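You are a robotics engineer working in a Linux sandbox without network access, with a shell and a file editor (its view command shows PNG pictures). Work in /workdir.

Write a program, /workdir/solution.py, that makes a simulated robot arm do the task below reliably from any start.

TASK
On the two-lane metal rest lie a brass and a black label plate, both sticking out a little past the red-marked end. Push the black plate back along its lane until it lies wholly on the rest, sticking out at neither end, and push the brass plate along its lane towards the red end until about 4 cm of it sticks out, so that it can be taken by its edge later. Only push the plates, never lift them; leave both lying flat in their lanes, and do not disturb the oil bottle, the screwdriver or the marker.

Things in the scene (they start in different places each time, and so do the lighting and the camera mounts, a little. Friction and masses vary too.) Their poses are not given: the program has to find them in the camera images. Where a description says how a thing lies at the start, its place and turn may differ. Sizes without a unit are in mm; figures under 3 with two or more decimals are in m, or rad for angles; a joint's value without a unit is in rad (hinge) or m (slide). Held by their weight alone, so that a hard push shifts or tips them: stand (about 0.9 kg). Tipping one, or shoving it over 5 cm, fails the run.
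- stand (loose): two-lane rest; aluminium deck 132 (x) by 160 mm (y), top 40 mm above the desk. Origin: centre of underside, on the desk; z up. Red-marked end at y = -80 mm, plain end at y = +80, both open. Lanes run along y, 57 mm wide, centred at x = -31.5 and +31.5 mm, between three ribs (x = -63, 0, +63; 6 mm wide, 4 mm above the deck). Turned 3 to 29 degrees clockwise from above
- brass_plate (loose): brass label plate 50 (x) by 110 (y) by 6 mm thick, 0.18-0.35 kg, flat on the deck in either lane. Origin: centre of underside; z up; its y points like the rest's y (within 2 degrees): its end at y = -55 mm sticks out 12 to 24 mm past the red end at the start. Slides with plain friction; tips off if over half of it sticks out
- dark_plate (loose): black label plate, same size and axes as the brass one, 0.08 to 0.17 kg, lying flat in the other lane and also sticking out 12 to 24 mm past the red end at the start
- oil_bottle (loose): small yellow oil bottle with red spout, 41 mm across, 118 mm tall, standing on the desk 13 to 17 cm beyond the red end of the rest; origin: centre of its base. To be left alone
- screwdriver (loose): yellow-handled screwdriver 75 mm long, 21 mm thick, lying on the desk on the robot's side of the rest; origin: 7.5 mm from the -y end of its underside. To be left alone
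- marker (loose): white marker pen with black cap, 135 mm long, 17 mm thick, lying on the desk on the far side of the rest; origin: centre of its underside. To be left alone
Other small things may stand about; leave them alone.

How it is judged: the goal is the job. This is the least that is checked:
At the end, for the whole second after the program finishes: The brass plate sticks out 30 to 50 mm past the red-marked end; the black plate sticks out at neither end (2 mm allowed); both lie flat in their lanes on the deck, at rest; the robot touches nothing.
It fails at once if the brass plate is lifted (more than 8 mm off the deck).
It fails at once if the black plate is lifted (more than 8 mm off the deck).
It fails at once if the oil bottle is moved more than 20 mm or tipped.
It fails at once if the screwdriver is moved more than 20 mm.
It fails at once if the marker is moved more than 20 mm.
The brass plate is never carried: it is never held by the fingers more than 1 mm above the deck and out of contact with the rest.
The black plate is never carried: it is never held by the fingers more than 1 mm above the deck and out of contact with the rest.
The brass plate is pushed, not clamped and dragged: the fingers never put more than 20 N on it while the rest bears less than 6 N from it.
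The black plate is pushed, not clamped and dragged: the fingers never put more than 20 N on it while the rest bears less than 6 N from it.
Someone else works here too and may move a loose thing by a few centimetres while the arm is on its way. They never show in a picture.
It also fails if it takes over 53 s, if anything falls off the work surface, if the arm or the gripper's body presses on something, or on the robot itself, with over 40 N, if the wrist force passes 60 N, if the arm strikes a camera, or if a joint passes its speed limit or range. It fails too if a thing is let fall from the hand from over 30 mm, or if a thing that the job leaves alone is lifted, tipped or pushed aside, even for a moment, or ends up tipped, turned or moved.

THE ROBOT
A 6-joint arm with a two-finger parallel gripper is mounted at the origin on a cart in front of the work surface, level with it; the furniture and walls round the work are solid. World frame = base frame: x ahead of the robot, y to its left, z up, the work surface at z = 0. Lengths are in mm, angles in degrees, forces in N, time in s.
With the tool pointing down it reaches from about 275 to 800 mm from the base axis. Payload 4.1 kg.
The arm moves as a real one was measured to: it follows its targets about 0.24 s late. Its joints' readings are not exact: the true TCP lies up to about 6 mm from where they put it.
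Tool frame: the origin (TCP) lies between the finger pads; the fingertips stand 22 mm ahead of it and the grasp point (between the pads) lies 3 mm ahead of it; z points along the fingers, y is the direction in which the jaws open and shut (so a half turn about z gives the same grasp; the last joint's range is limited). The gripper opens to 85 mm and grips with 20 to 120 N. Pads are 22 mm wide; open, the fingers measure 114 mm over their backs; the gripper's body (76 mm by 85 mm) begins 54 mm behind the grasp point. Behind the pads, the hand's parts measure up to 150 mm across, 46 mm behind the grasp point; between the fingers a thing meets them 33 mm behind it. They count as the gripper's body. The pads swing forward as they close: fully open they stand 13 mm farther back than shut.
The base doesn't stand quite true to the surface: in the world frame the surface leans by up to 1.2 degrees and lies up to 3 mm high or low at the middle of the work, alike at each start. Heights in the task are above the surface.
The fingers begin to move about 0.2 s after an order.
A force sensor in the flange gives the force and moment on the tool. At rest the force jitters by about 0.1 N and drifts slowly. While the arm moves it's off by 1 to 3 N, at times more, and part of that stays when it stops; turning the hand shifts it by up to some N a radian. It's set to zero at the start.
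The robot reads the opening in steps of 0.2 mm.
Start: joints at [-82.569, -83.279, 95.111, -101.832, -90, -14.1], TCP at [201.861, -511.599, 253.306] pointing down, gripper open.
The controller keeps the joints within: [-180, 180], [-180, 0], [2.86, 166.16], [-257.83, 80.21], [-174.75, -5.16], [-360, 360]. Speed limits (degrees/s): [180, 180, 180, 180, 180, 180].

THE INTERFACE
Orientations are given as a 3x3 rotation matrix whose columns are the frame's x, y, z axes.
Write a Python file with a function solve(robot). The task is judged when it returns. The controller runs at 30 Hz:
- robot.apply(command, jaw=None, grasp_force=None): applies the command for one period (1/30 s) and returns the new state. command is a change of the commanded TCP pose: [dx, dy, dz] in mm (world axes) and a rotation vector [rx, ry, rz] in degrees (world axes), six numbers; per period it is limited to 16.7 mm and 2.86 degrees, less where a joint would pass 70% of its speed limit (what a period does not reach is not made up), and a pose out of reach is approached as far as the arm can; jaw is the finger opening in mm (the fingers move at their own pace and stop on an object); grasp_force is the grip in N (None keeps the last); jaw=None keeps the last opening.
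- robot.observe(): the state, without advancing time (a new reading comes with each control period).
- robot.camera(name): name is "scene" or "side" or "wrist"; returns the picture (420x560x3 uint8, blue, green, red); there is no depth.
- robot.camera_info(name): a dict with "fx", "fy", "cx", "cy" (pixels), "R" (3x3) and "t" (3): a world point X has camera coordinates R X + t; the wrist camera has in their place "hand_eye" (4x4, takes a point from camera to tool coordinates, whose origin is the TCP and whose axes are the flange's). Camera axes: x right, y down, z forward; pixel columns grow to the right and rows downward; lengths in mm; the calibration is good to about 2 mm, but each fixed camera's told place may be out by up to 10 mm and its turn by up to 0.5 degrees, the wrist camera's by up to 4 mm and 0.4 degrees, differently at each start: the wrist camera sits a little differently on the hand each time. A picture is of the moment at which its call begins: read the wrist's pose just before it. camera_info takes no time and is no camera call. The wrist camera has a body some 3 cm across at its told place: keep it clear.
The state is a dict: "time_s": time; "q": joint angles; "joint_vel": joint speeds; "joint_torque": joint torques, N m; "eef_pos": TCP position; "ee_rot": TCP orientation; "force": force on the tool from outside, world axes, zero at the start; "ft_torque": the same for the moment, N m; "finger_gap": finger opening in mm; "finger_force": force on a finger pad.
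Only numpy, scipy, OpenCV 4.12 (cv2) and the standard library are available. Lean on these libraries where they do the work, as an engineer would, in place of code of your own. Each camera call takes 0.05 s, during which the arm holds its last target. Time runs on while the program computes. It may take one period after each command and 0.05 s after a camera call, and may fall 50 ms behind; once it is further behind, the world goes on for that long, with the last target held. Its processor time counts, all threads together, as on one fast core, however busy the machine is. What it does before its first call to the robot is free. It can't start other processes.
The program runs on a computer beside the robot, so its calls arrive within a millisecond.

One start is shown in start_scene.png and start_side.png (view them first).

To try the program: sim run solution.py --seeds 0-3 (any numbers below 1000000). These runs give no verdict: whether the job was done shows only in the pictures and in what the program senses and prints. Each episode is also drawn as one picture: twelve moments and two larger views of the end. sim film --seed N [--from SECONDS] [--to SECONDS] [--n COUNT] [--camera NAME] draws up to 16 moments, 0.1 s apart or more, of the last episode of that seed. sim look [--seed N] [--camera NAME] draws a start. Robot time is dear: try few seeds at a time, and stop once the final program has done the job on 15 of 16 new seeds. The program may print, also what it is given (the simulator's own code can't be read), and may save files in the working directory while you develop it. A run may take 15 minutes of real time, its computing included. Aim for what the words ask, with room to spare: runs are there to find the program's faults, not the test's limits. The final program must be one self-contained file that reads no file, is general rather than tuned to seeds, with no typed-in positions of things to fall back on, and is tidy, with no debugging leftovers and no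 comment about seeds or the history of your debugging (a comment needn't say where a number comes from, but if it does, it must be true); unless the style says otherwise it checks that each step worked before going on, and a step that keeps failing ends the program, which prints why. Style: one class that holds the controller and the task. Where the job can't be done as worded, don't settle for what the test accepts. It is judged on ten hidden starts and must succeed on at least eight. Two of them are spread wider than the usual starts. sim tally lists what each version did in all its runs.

View /workdir/start_scene.png

View /workdir/start_side.png

```bash
cd /workdir; ls -la; sim --help; sim run --help; sim look --help; sim film --help; nproc
```

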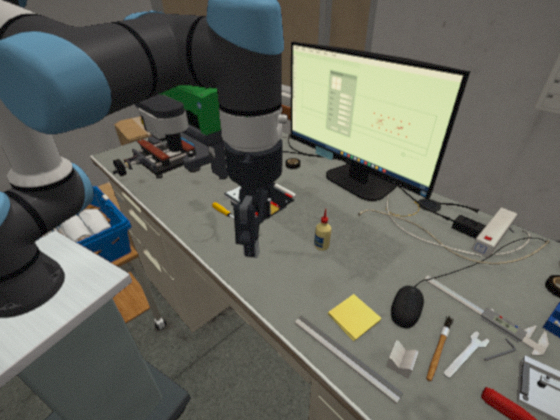

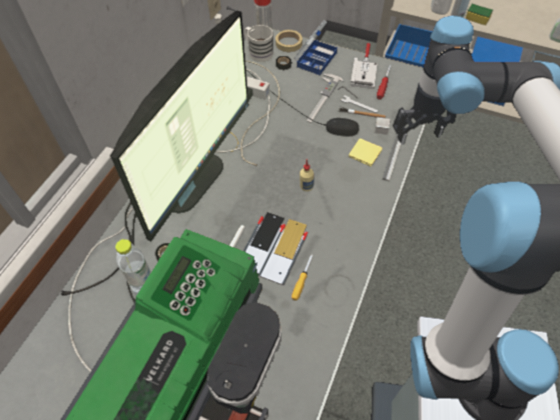

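```text
total 712
drwxr-xr-x  3 agent agent   4096 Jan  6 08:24 .
drwxr-xr-x 23 root  root    4096 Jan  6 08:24 ..
drwxr-xr-x  2 agent agent   4096 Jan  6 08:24 pics
-rw-r--r--  1 agent agent 395787 Jan  1  1970 start_scene.png
-rw-r--r--  1 agent agent 319344 Jan  1  1970 start_side.png
usage: sim [-h] {run,look,film,tally} ...

positional arguments:
  {run,look,film,tally}

options:
  -h, --help            show this help message and exit
usage: sim run [-h] [--seeds SEEDS] [--film] program

positional arguments:
  program

options:
  -h, --help     show this help message and exit
  --seeds SEEDS
  --film
usage: sim look [-h] [--seed SEED] [--camera CAMERA]

options:
  -h, --help       show this help message and exit
  --seed SEED
  --camera CAMERA
usage: sim film [-h] [--seed SEED] [--from START] [--to STOP] [--n N]
                [--camera CAMERA]

options:
  -h, --help       show this help message and exit
  --seed SEED
  --from START
  --to STOP
  --n N
  --camera CAMERA
4
```

```bash
cd /workdir; cat > probe.py <<'E'
import numpy as np, cv2, pickle, time
def solve(robot):
    np.set_printoptions(precision=3,suppress=True)
    s=robot.observe(); print(s)
    d={}
    for c in ("scene","side","wrist"):
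        i=robot.camera_info(c); print(c,i)
        d[c]=(i,robot.camera(c))
        if 'R' in i: print('pos',-np.array(i['R']).T@np.array(i['t']))
    pickle.dump(d,open(f'p0_{time.time():.0f}.pkl','wb'))
E
sim run probe.py --seeds 0; for s in 1 2 3; do sim look --seed $s --camera side; done; ls . pics; python3 -c "import cv2,scipy,matplotlib"
```

```text
seed 0: ran (1.45 s)
  peaks (forces smoothed over 0.04 s; joint_speed as a share of its limit): {'wrist_N': 0.03, 'joint_speed': 0.0}
  printed:
    {'time_s': 0.0, 'q': array([ -82.569,  -83.279,   95.112, -101.832,  -90.   ,  -14.102]), 'joint_vel': array([ 0.089, -0.063, -0.207, -0.077, -0.191,  0.004]), 'joint_torque': array([ -0.278, -27.682, -22.706,  -2.525,  -0.008,   0.002]), 'eef_pos': array([ 201.858, -511.592,  253.296]), 'ee_rot': array([[ 0.367, -0.93 , -0.   ],
           [-0.93 , -0.367,  0.   ],
           [-0.   , -0.   , -1.   ]]), 'force': array([0., 0., 0.]), 'ft_torque': array([-0., -0.,  0.]), 'finger_force': 0.0, 'finger_gap': 85.44600000000001}
    scene {'fx': 318.0016442762254, 'fy': 318.0016442762254, 'cx': 281.3333920812841, 'cy': 203.1696535214557, 'R': array([[ 0.501, -0.864, -0.04 ],
           [-0.524, -0.267, -0.809],
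           [ 0.688,  0.426, -0.587]]), 't': array([-581.41 ,  190.796,  703.968])}
    pos [ -93.231 -751.735  544.256]
    side {'fx': 502.9065616052004, 'fy': 502.9065616052004, 'cx': 284.04640976624415, 'cy': 210.31317404573525, 'R': array([[-0.994, -0.111, -0.007],
           [-0.088,  0.819, -0.566],
           [ 0.069, -0.562, -0.824]]), 't': array([ 437.673,  393.232, 1113.634])}
    pos [ 393.089  352.611 1143.467]
    wrist {'fx': 375.73671523638353, 'fy': 375.73671523638353, 'cx': 278.884132715303, 'cy': 205.79198659400856, 'hand_eye': array([[   0.   ,   -0.959,   -0.285,   72.231],
           [   1.   ,    0.   ,   -0.001,  -13.096],
           [   0.001,   -0.285,    0.959, -120.824],
           [   0.   ,    0.   ,    0.   ,    1.   ]])}
1 run
picture: /workdir/pics/look_1.png
picture: /workdir/pics/look_2.png
picture: /workdir/pics/look_3.png
.:
p0_1799223895.pkl
pics
probe.py
start_scene.png
start_side.png

pics:
look_1.png
look_2.png
look_3.png
Traceback (most recent call last):
  File "<string>", line 1, in <module>
    import cv2,scipy,matplotlib
ModuleNotFoundError: No module named 'matplotlib'
```

View /workdir/pics/look_1.png

View /workdir/pics/look_2.png

View /workdir/pics/look_3.png

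```bash
cd /workdir; cat > v0.py <<'E'
import pickle,glob,cv2,numpy as np
d=pickle.load(open(glob.glob('p0_*')[0],'rb'))
i,im=d['side']
R=np.array(i['R']);t=np.array(i['t']);K=np.array([[i['fx'],0,i['cx']],[0,i['fy'],i['cy']],[0,0,1]])
# top-down: x in 200..900, y -600..300
def ortho(z):
    H=K@np.c_[R[:,0],R[:,1],R[:,2]*z+t]
    A=np.array([[0,-1,300],[-1,0,900],[0,0,1.]])
    return cv2.warpPerspective(im,H@A,(900,700),flags=cv2.WARP_INVERSE_MAP|cv2.INTER_CUBIC)
o=ortho(43)
for x in range(200,900,100): cv2.putText(o,str(x),(0,900-x),0,.4,(0,255,255)); cv2.line(o,(0,900-x),(15,900-x),(0,255,255))
for y in range(-600,300,100): cv2.putText(o,str(y),(300-y,20),0,.4,(0,255,255));cv2.line(o,(300-y,0),(300-y,10),(0,255,255))
cv2.imwrite('o.png',o); cv2.imwrite('w.png',d['wrist'][1])
E
python3 v0.py
```

View /workdir/o.png

View /workdir/w.png

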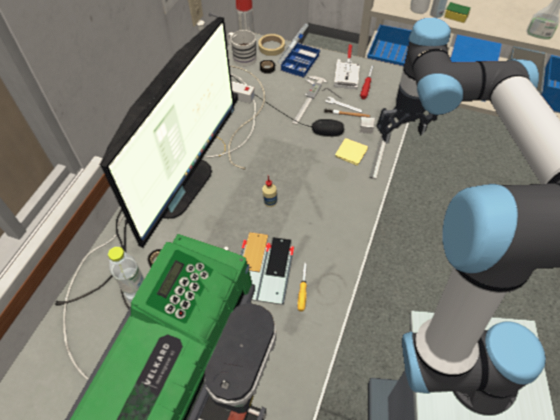

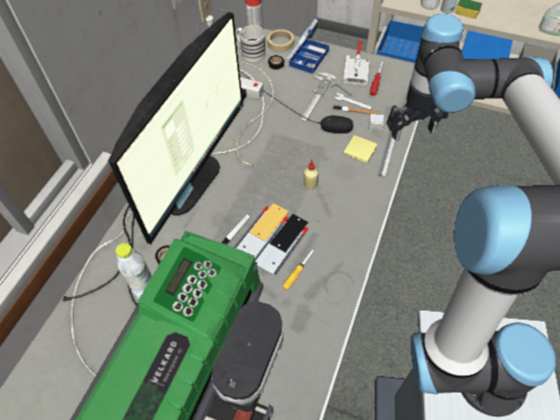

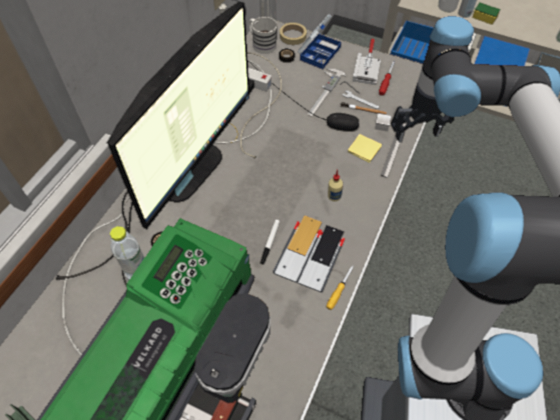

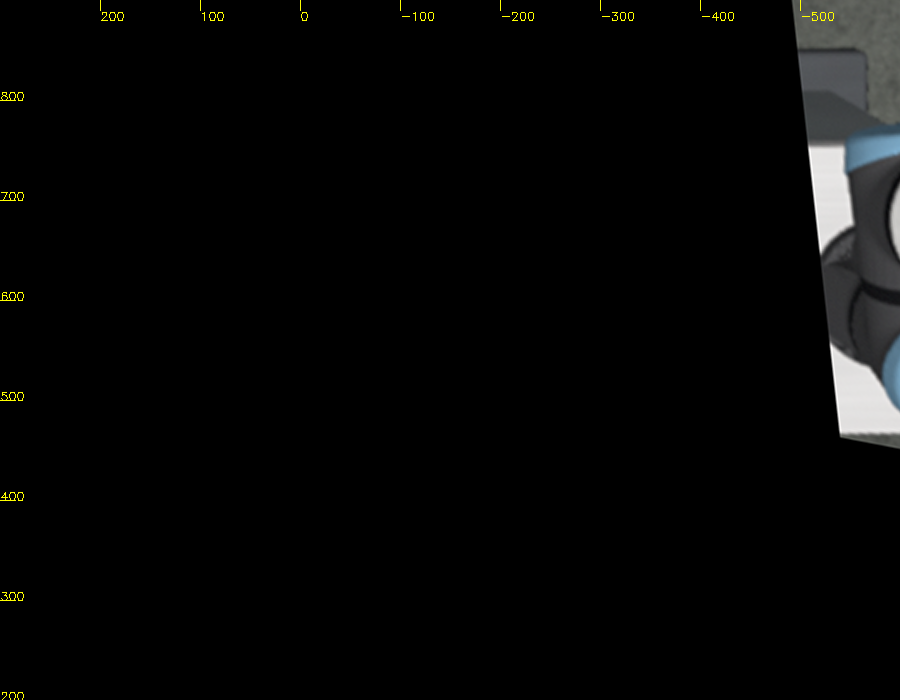

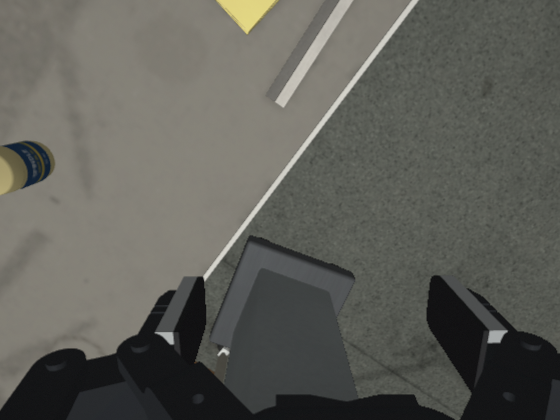

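```bash
cd /workdir; sed -i 's/\[\[0,-1,300\],\[-1,0,900\]/[[0,-1,900],[-1,0,300]/' v0.py; python3 v0.py; sim look --seed 1 --camera scene; ls pics
```

View /workdir/o.png

```text
picture: /workdir/pics/look_4.png
look_1.png
look_2.png
look_3.png
look_4.png
```

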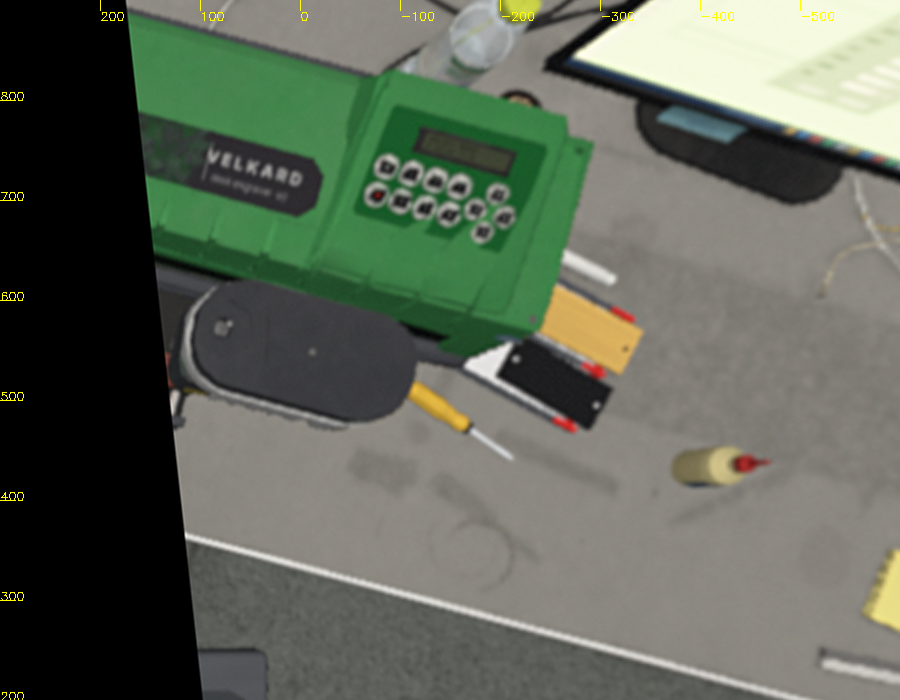

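```bash
cd /workdir; mkdir -p d; cat > probe.py <<'E'
import numpy as np, cv2, pickle, time, glob
from scipy.spatial.transform import Rotation as Ro
def solve(robot):
    np.set_printoptions(precision=2,suppress=True)
    s=robot.observe(); P=[np.array(s['eef_pos']),np.array(s['ee_rot'])]
    d=[]
    def snap(cs):
        for c in cs:
            s=robot.observe(); d.append((c,robot.camera_info(c),s,robot.camera(c)))
    def move(p,a,T):
        a=np.radians(a); x=np.array([-np.sin(a),-np.cos(a),0]); z=np.array([0,0,-1.]); R=np.c_[x,np.cross(z,x),z]
        rv=Ro.from_matrix(R@P[1].T).as_rotvec(degrees=True); dp=np.array(p)-P[0]
        n=int(T*30); u=np.linspace(0,1,n+1); u=u**3*(10-15*u+6*u*u)
        for k in np.diff(u): robot.apply(np.r_[dp*k,rv*k],jaw=0)
        P[:]=[np.array(p,float),R]
        for i in range(18):
            s=robot.apply(np.zeros(6))
            if i%6==5: print(s['eef_pos']-p,s['force'],s['finger_gap'])
    snap(['side','scene','wrist'])
    move([490,-270,250],16,2); snap(['side','scene','wrist'])
    move([490,-260,160],16,1); snap(['wrist'])
    pickle.dump(d,open(f'd/a{len(glob.glob("d/a*"))}_{time.time()%1000:.2f}.pkl','wb'))
E
sim run probe.py --seeds 0-4; ls d
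cat > v1.py <<'E'
import pickle,glob,cv2,numpy as np
rows=[]
for f in sorted(glob.glob('d/a*'))[:5]:
    d=pickle.load(open(f,'rb')); rows.append(np.hstack([d[i][3] for i in (4,5,6)]))
cv2.imwrite('o.png',np.vstack(rows[:3]));cv2.imwrite('w.png',np.vstack(rows[3:]))
E
python3 v1.py
```

View /workdir/o.png

View /workdir/w.png

```text
seed 0: ran (5.85 s)
  peaks (forces smoothed over 0.04 s; joint_speed as a share of its limit): {'wrist_N': 0.63, 'joint_speed': 0.39}
  printed:
    [-1.43 -1.27  0.03] [ 4.93 -2.99 -0.31] 0.0
    [-0.27 -0.24  0.  ] [ 4.8  -3.1  -0.52] 0.0
    [-0.04 -0.06  0.01] [ 4.67 -2.99 -0.39] 0.0
    [ 0.03 -0.29  2.35] [ 5.08 -2.89 -0.08] 0.0
    [ 0.01 -0.07  0.46] [ 5.28 -2.76  0.15] 0.0
    [ 0.   -0.02  0.1 ] [ 5.3  -2.76  0.04] 0.0
seed 1: ran (5.85 s)
  peaks (forces smoothed over 0.04 s; joint_speed as a share of its limit): {'wrist_N': 0.63, 'joint_speed': 0.39}
  printed:
    [-1.43 -1.26  0.01] [-3.69 -1.02  0.03] 0.0
    [-0.28 -0.24 -0.01] [-3.99 -1.05 -0.16] 0.0
    [-0.05 -0.04 -0.  ] [-3.83 -1.17 -0.1 ] 0.0
    [ 0.02 -0.28  2.32] [-3.89 -0.87 -0.32] 0.0
    [-0.   -0.05  0.45] [-3.76 -0.97  0.2 ] 0.0
    [ 0.   -0.01  0.09] [-3.66 -0.94  0.45] 0.0
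seed 2: ran (5.85 s)
  peaks (forces smoothed over 0.04 s; joint_speed as a share of its limit): {'wrist_N': 0.63, 'joint_speed': 0.39}
  printed:
    [-1.44 -1.28  0.01] [-1.17 -0.88  0.1 ] 0.0
    [-0.28 -0.25  0.01] [-1.25 -1.36 -0.22] 0.0
    [-0.06 -0.05  0.  ] [-1.06 -1.22 -0.14] 0.0
    [ 0.02 -0.29  2.34] [-0.72 -1.49  0.11] 0.0
    [-0.01 -0.06  0.45] [-0.76 -1.39  0.44] 0.0
    [-0.01 -0.02  0.09] [-0.7  -0.88  0.71] 0.0
seed 3: ran (5.85 s)
  peaks (forces smoothed over 0.04 s; joint_speed as a share of its limit): {'wrist_N': 0.63, 'joint_speed': 0.39}
  printed:
    [-1.44 -1.27  0.  ] [ 0.48 -1.08 -0.31] 0.0
    [-0.28 -0.24  0.  ] [ 0.16 -1.48 -0.33] 0.0
    [-0.06 -0.06  0.  ] [-0.1  -1.36 -0.6 ] 0.0
    [ 0.02 -0.29  2.34] [ 0.22 -1.12  0.09] 0.0
    [-0.   -0.06  0.45] [ 0.52 -1.06  0.26] 0.0
    [-0.01 -0.01  0.08] [ 0.13 -1.25  0.11] 0.0
seed 4: ran (5.85 s)
  peaks (forces smoothed over 0.04 s; joint_speed as a share of its limit): {'wrist_N': 0.63, 'joint_speed': 0.39}
  printed:
    [-1.44 -1.27  0.01] [-0.48  2.81  0.01] 0.0
    [-0.28 -0.24  0.01] [-0.9   2.84  0.02] 0.0
    [-0.06 -0.06  0.01] [-0.93  2.94  0.26] 0.0
    [ 0.02 -0.3   2.35] [-0.65  2.82 -0.22] 0.0
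    [-0.   -0.05  0.44] [-0.55  2.7   0.06] 0.0
    [ 0.   -0.01  0.09] [-0.46  2.77  0.24] 0.0
seed 0 drawn, picture: /workdir/pics/film_6_0.png
seed 1 drawn, picture: /workdir/pics/film_6_1.png
seed 2 drawn, picture: /workdir/pics/film_6_2.png
seed 3 drawn, picture: /workdir/pics/film_6_3.png
seed 4 drawn, picture: /workdir/pics/film_6_4.png
5 run
a0_982.46.pkl
a1_982.56.pkl
a2_982.60.pkl
a3_983.20.pkl
a4_989.20.pkl
```

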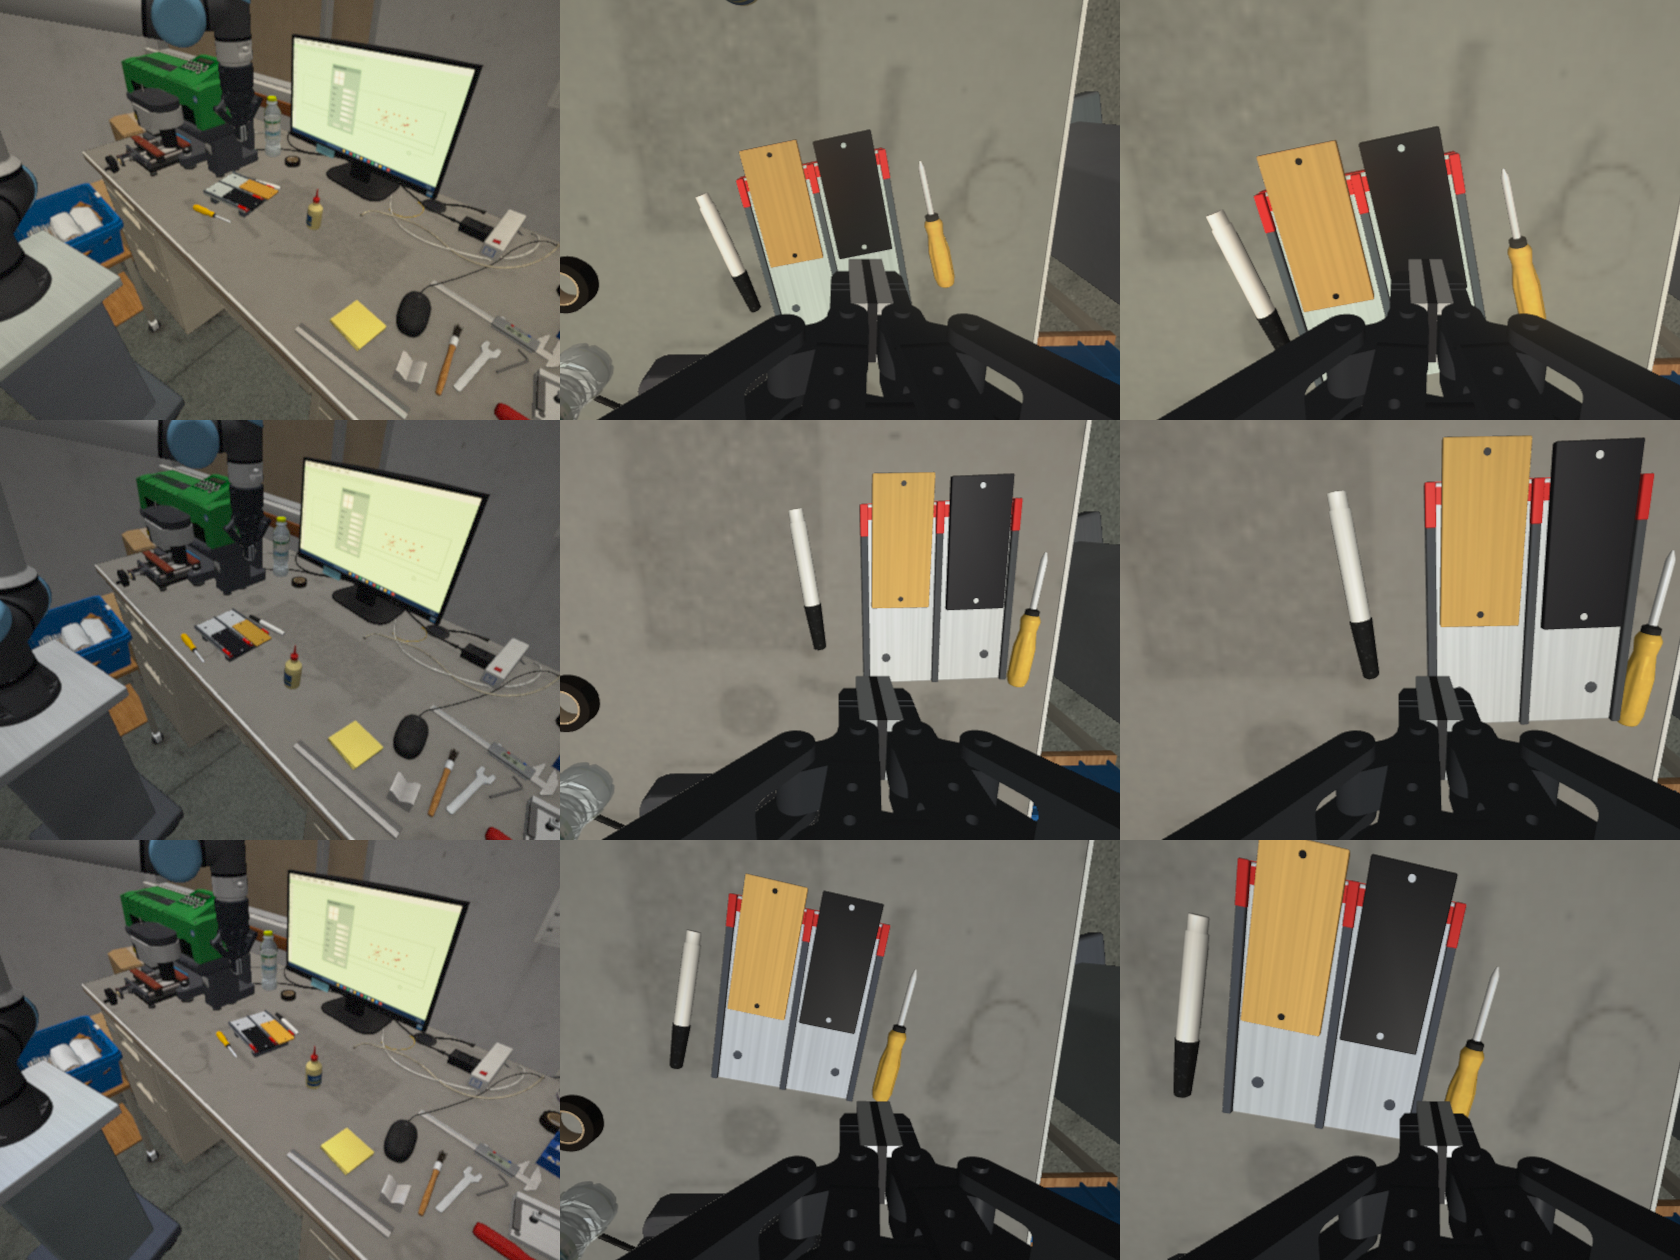

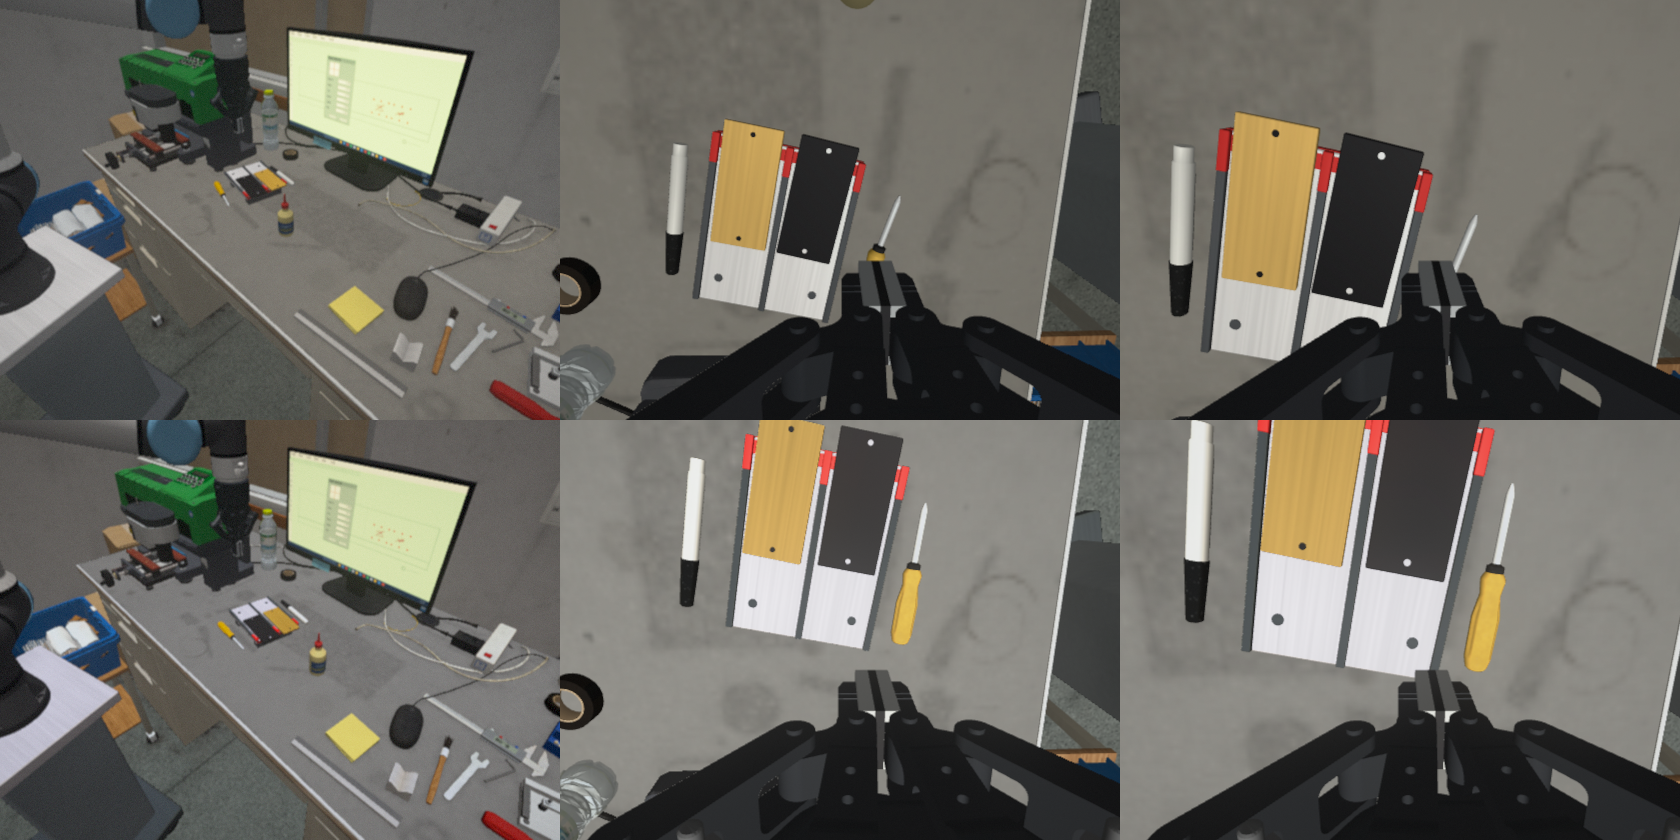

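```bash
cd /workdir; cat > v2.py <<'E'
import pickle,glob,cv2,numpy as np
fs=sorted(glob.glob('d/a*'))
d=pickle.load(open(fs[0],'rb'))
a=cv2.resize(d[4][3][20:230,90:330],None,fx=4,fy=4,interpolation=cv2.INTER_CUBIC)
b=cv2.resize(d[0][3][190:400,110:350],None,fx=4,fy=4,interpolation=cv2.INTER_CUBIC)
cv2.imwrite('o.png',np.hstack([a,b]))
d=pickle.load(open(fs[1],'rb'))
a=cv2.resize(d[6][3][0:330,280:560],None,fx=3,fy=3,interpolation=cv2.INTER_CUBIC)
d=pickle.load(open(fs[3],'rb'))
b=cv2.resize(d[6][3][60:390,70:350],None,fx=3,fy=3,interpolation=cv2.INTER_CUBIC)
cv2.imwrite('w.png',np.hstack([a,b]))
E
python3 v2.py
```

View /workdir/o.png

View /workdir/w.png

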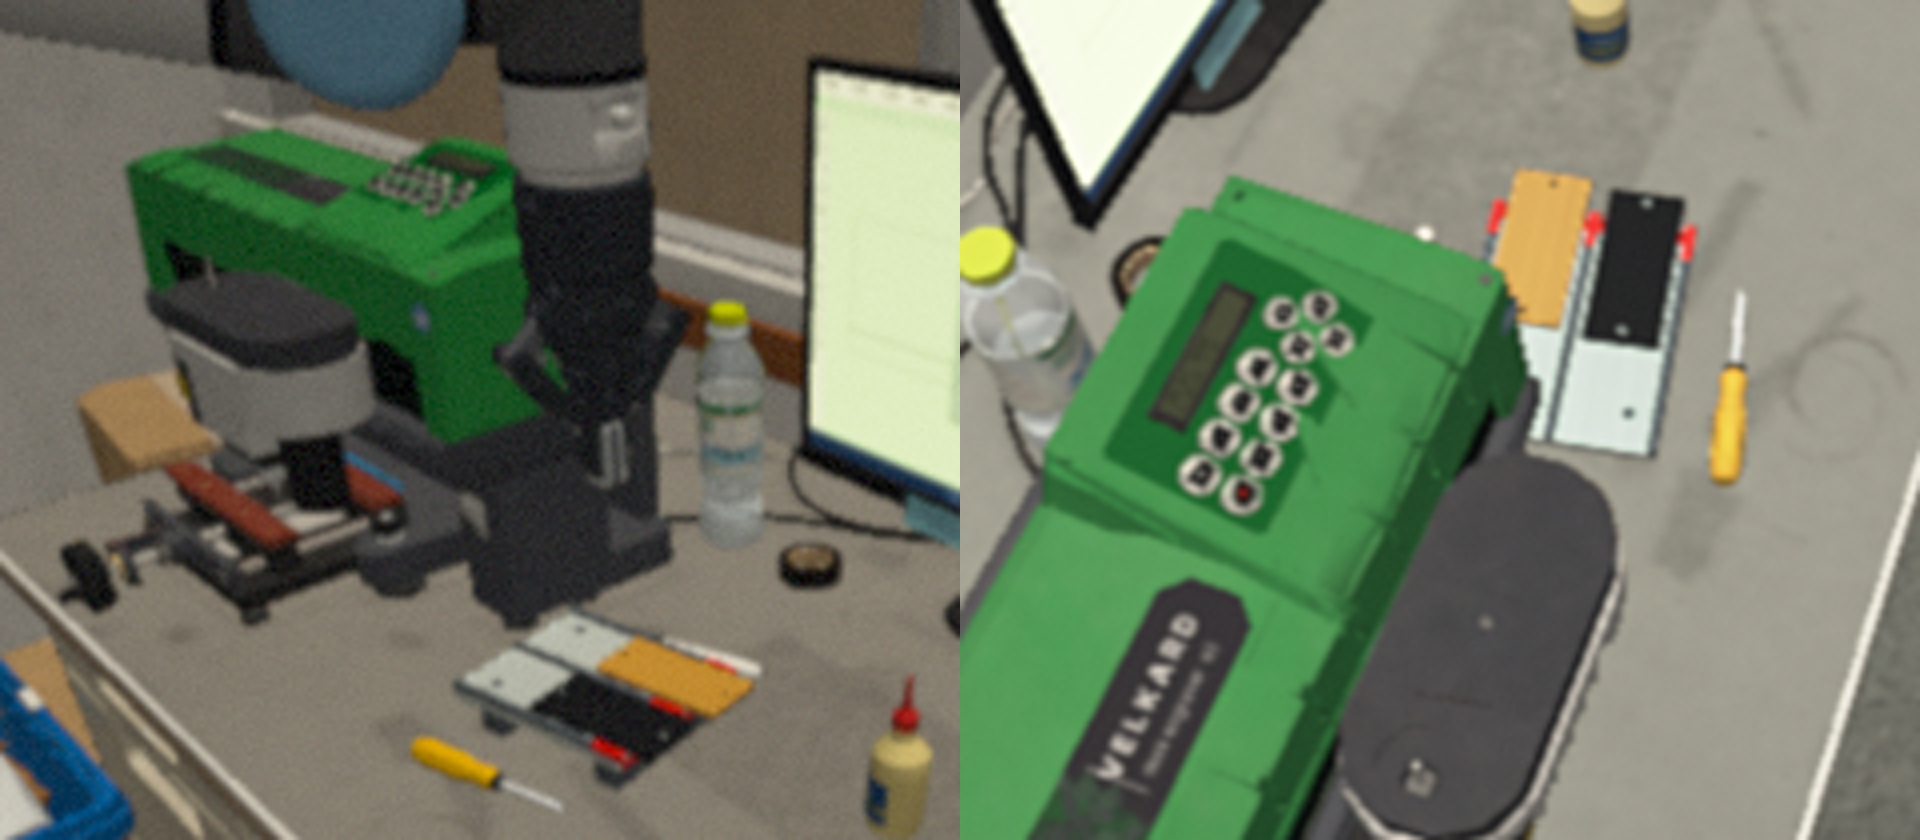

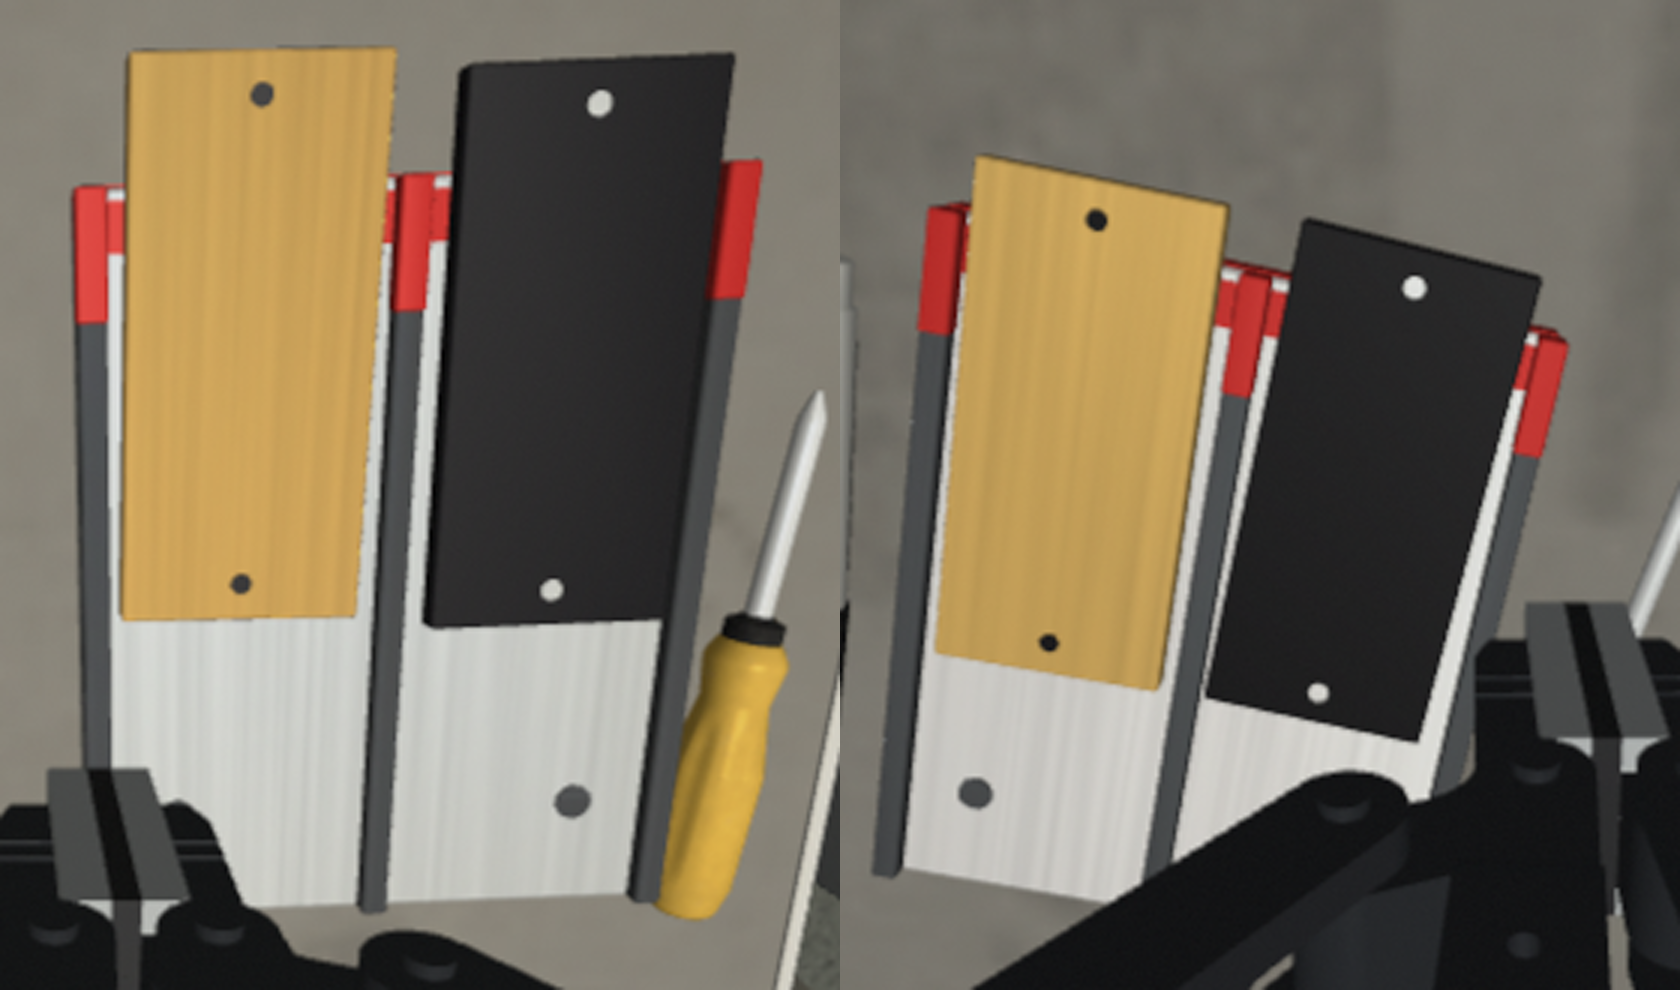

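```bash
cd /workdir; cat > v3.py <<'E'
import pickle,glob,cv2,numpy as np
np.set_printoptions(precision=1,suppress=True)
fs=sorted(glob.glob('d/a*'))
def P(e):
    c,i,s,im=e
    K=np.array([[i['fx'],0,i['cx']],[0,i['fy'],i['cy']],[0,0,1]])
    if 'R' in i: return K@np.c_[i['R'],i['t']]
    T=np.eye(4);T[:3,:3]=s['ee_rot'];T[:3,3]=s['eef_pos']
    return K@np.linalg.inv(T@i['hand_eye'])[:3]
d=pickle.load(open(fs[0],'rb'))
for a,b in [((197.5,88),(241.2,259.5)),((90+445/4,20+440/4),(110+550/4,190+415/4)),((90+350/4,20+325/4),(110+590/4,190+465/4))]:
    X=cv2.triangulatePoints(P(d[4]),P(d[0]),np.array(a,float),np.array(b,float));print((X[:3]/X[3]).T)
def bp(Pm,u,z):
    H=np.c_[Pm[:,0],Pm[:,1],Pm[:,2]*z+Pm[:,3]];x=np.linalg.solve(H,[u[0],u[1],1]);return x[:2]/x[2]
d=pickle.load(open(fs[1],'rb'));Pm=P(d[6])
f=lambda u,v,z=44:bp(Pm,(280+(u-1)/3,(v-1)/3),z)
n=np.linalg.norm
print('mark',n(f(91,186)-f(92,322)),n(f(414,175)-f(409,310)),'span',n(f(92,322)-f(727,298)),'rib',n(f(414,175)-f(373,908)),'plate',n(f(262,49,46)-f(240,618,46)),'stripe',n(f(116,190,40)-f(116,254,40)))
for g in fs:
    d=pickle.load(open(g,'rb'));c,i,s,im=d[6]
    K=np.array([[i['fx'],0,i['cx']],[0,i['fy'],i['cy']],[0,0,1]])
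    u=K@(np.linalg.inv(i['hand_eye'])@[11,0,22,1])[:3];print(u/u[2],i['hand_eye'][:3,3],i['fx'],i['cy'])
E
python3 v3.py
```

```text
[[ 539.  -102.2  310.3]]
[[534.4 -87.5 190.6]]
[[506.2 -31.5 266.9]]
mark 25.911679861801854 25.616388941453838 span 128.28724430475623 rib 162.6234886913471 plate 112.20473002971904 stripe 12.20774966734283
[311.  249.7   1. ] [  72.2  -13.1 -120.8] 375.73671523638353 205.79198659400856
[311.  249.7   1. ] [  72.2  -13.1 -120.8] 375.73671523638353 205.79198659400856
[311.  249.7   1. ] [  72.2  -13.1 -120.8] 375.73671523638353 205.79198659400856
[311.  249.7   1. ] [  72.2  -13.1 -120.8] 375.73671523638353 205.79198659400856
[311.  249.7   1. ] [  72.2  -13.1 -120.8] 375.73671523638353 205.79198659400856
```

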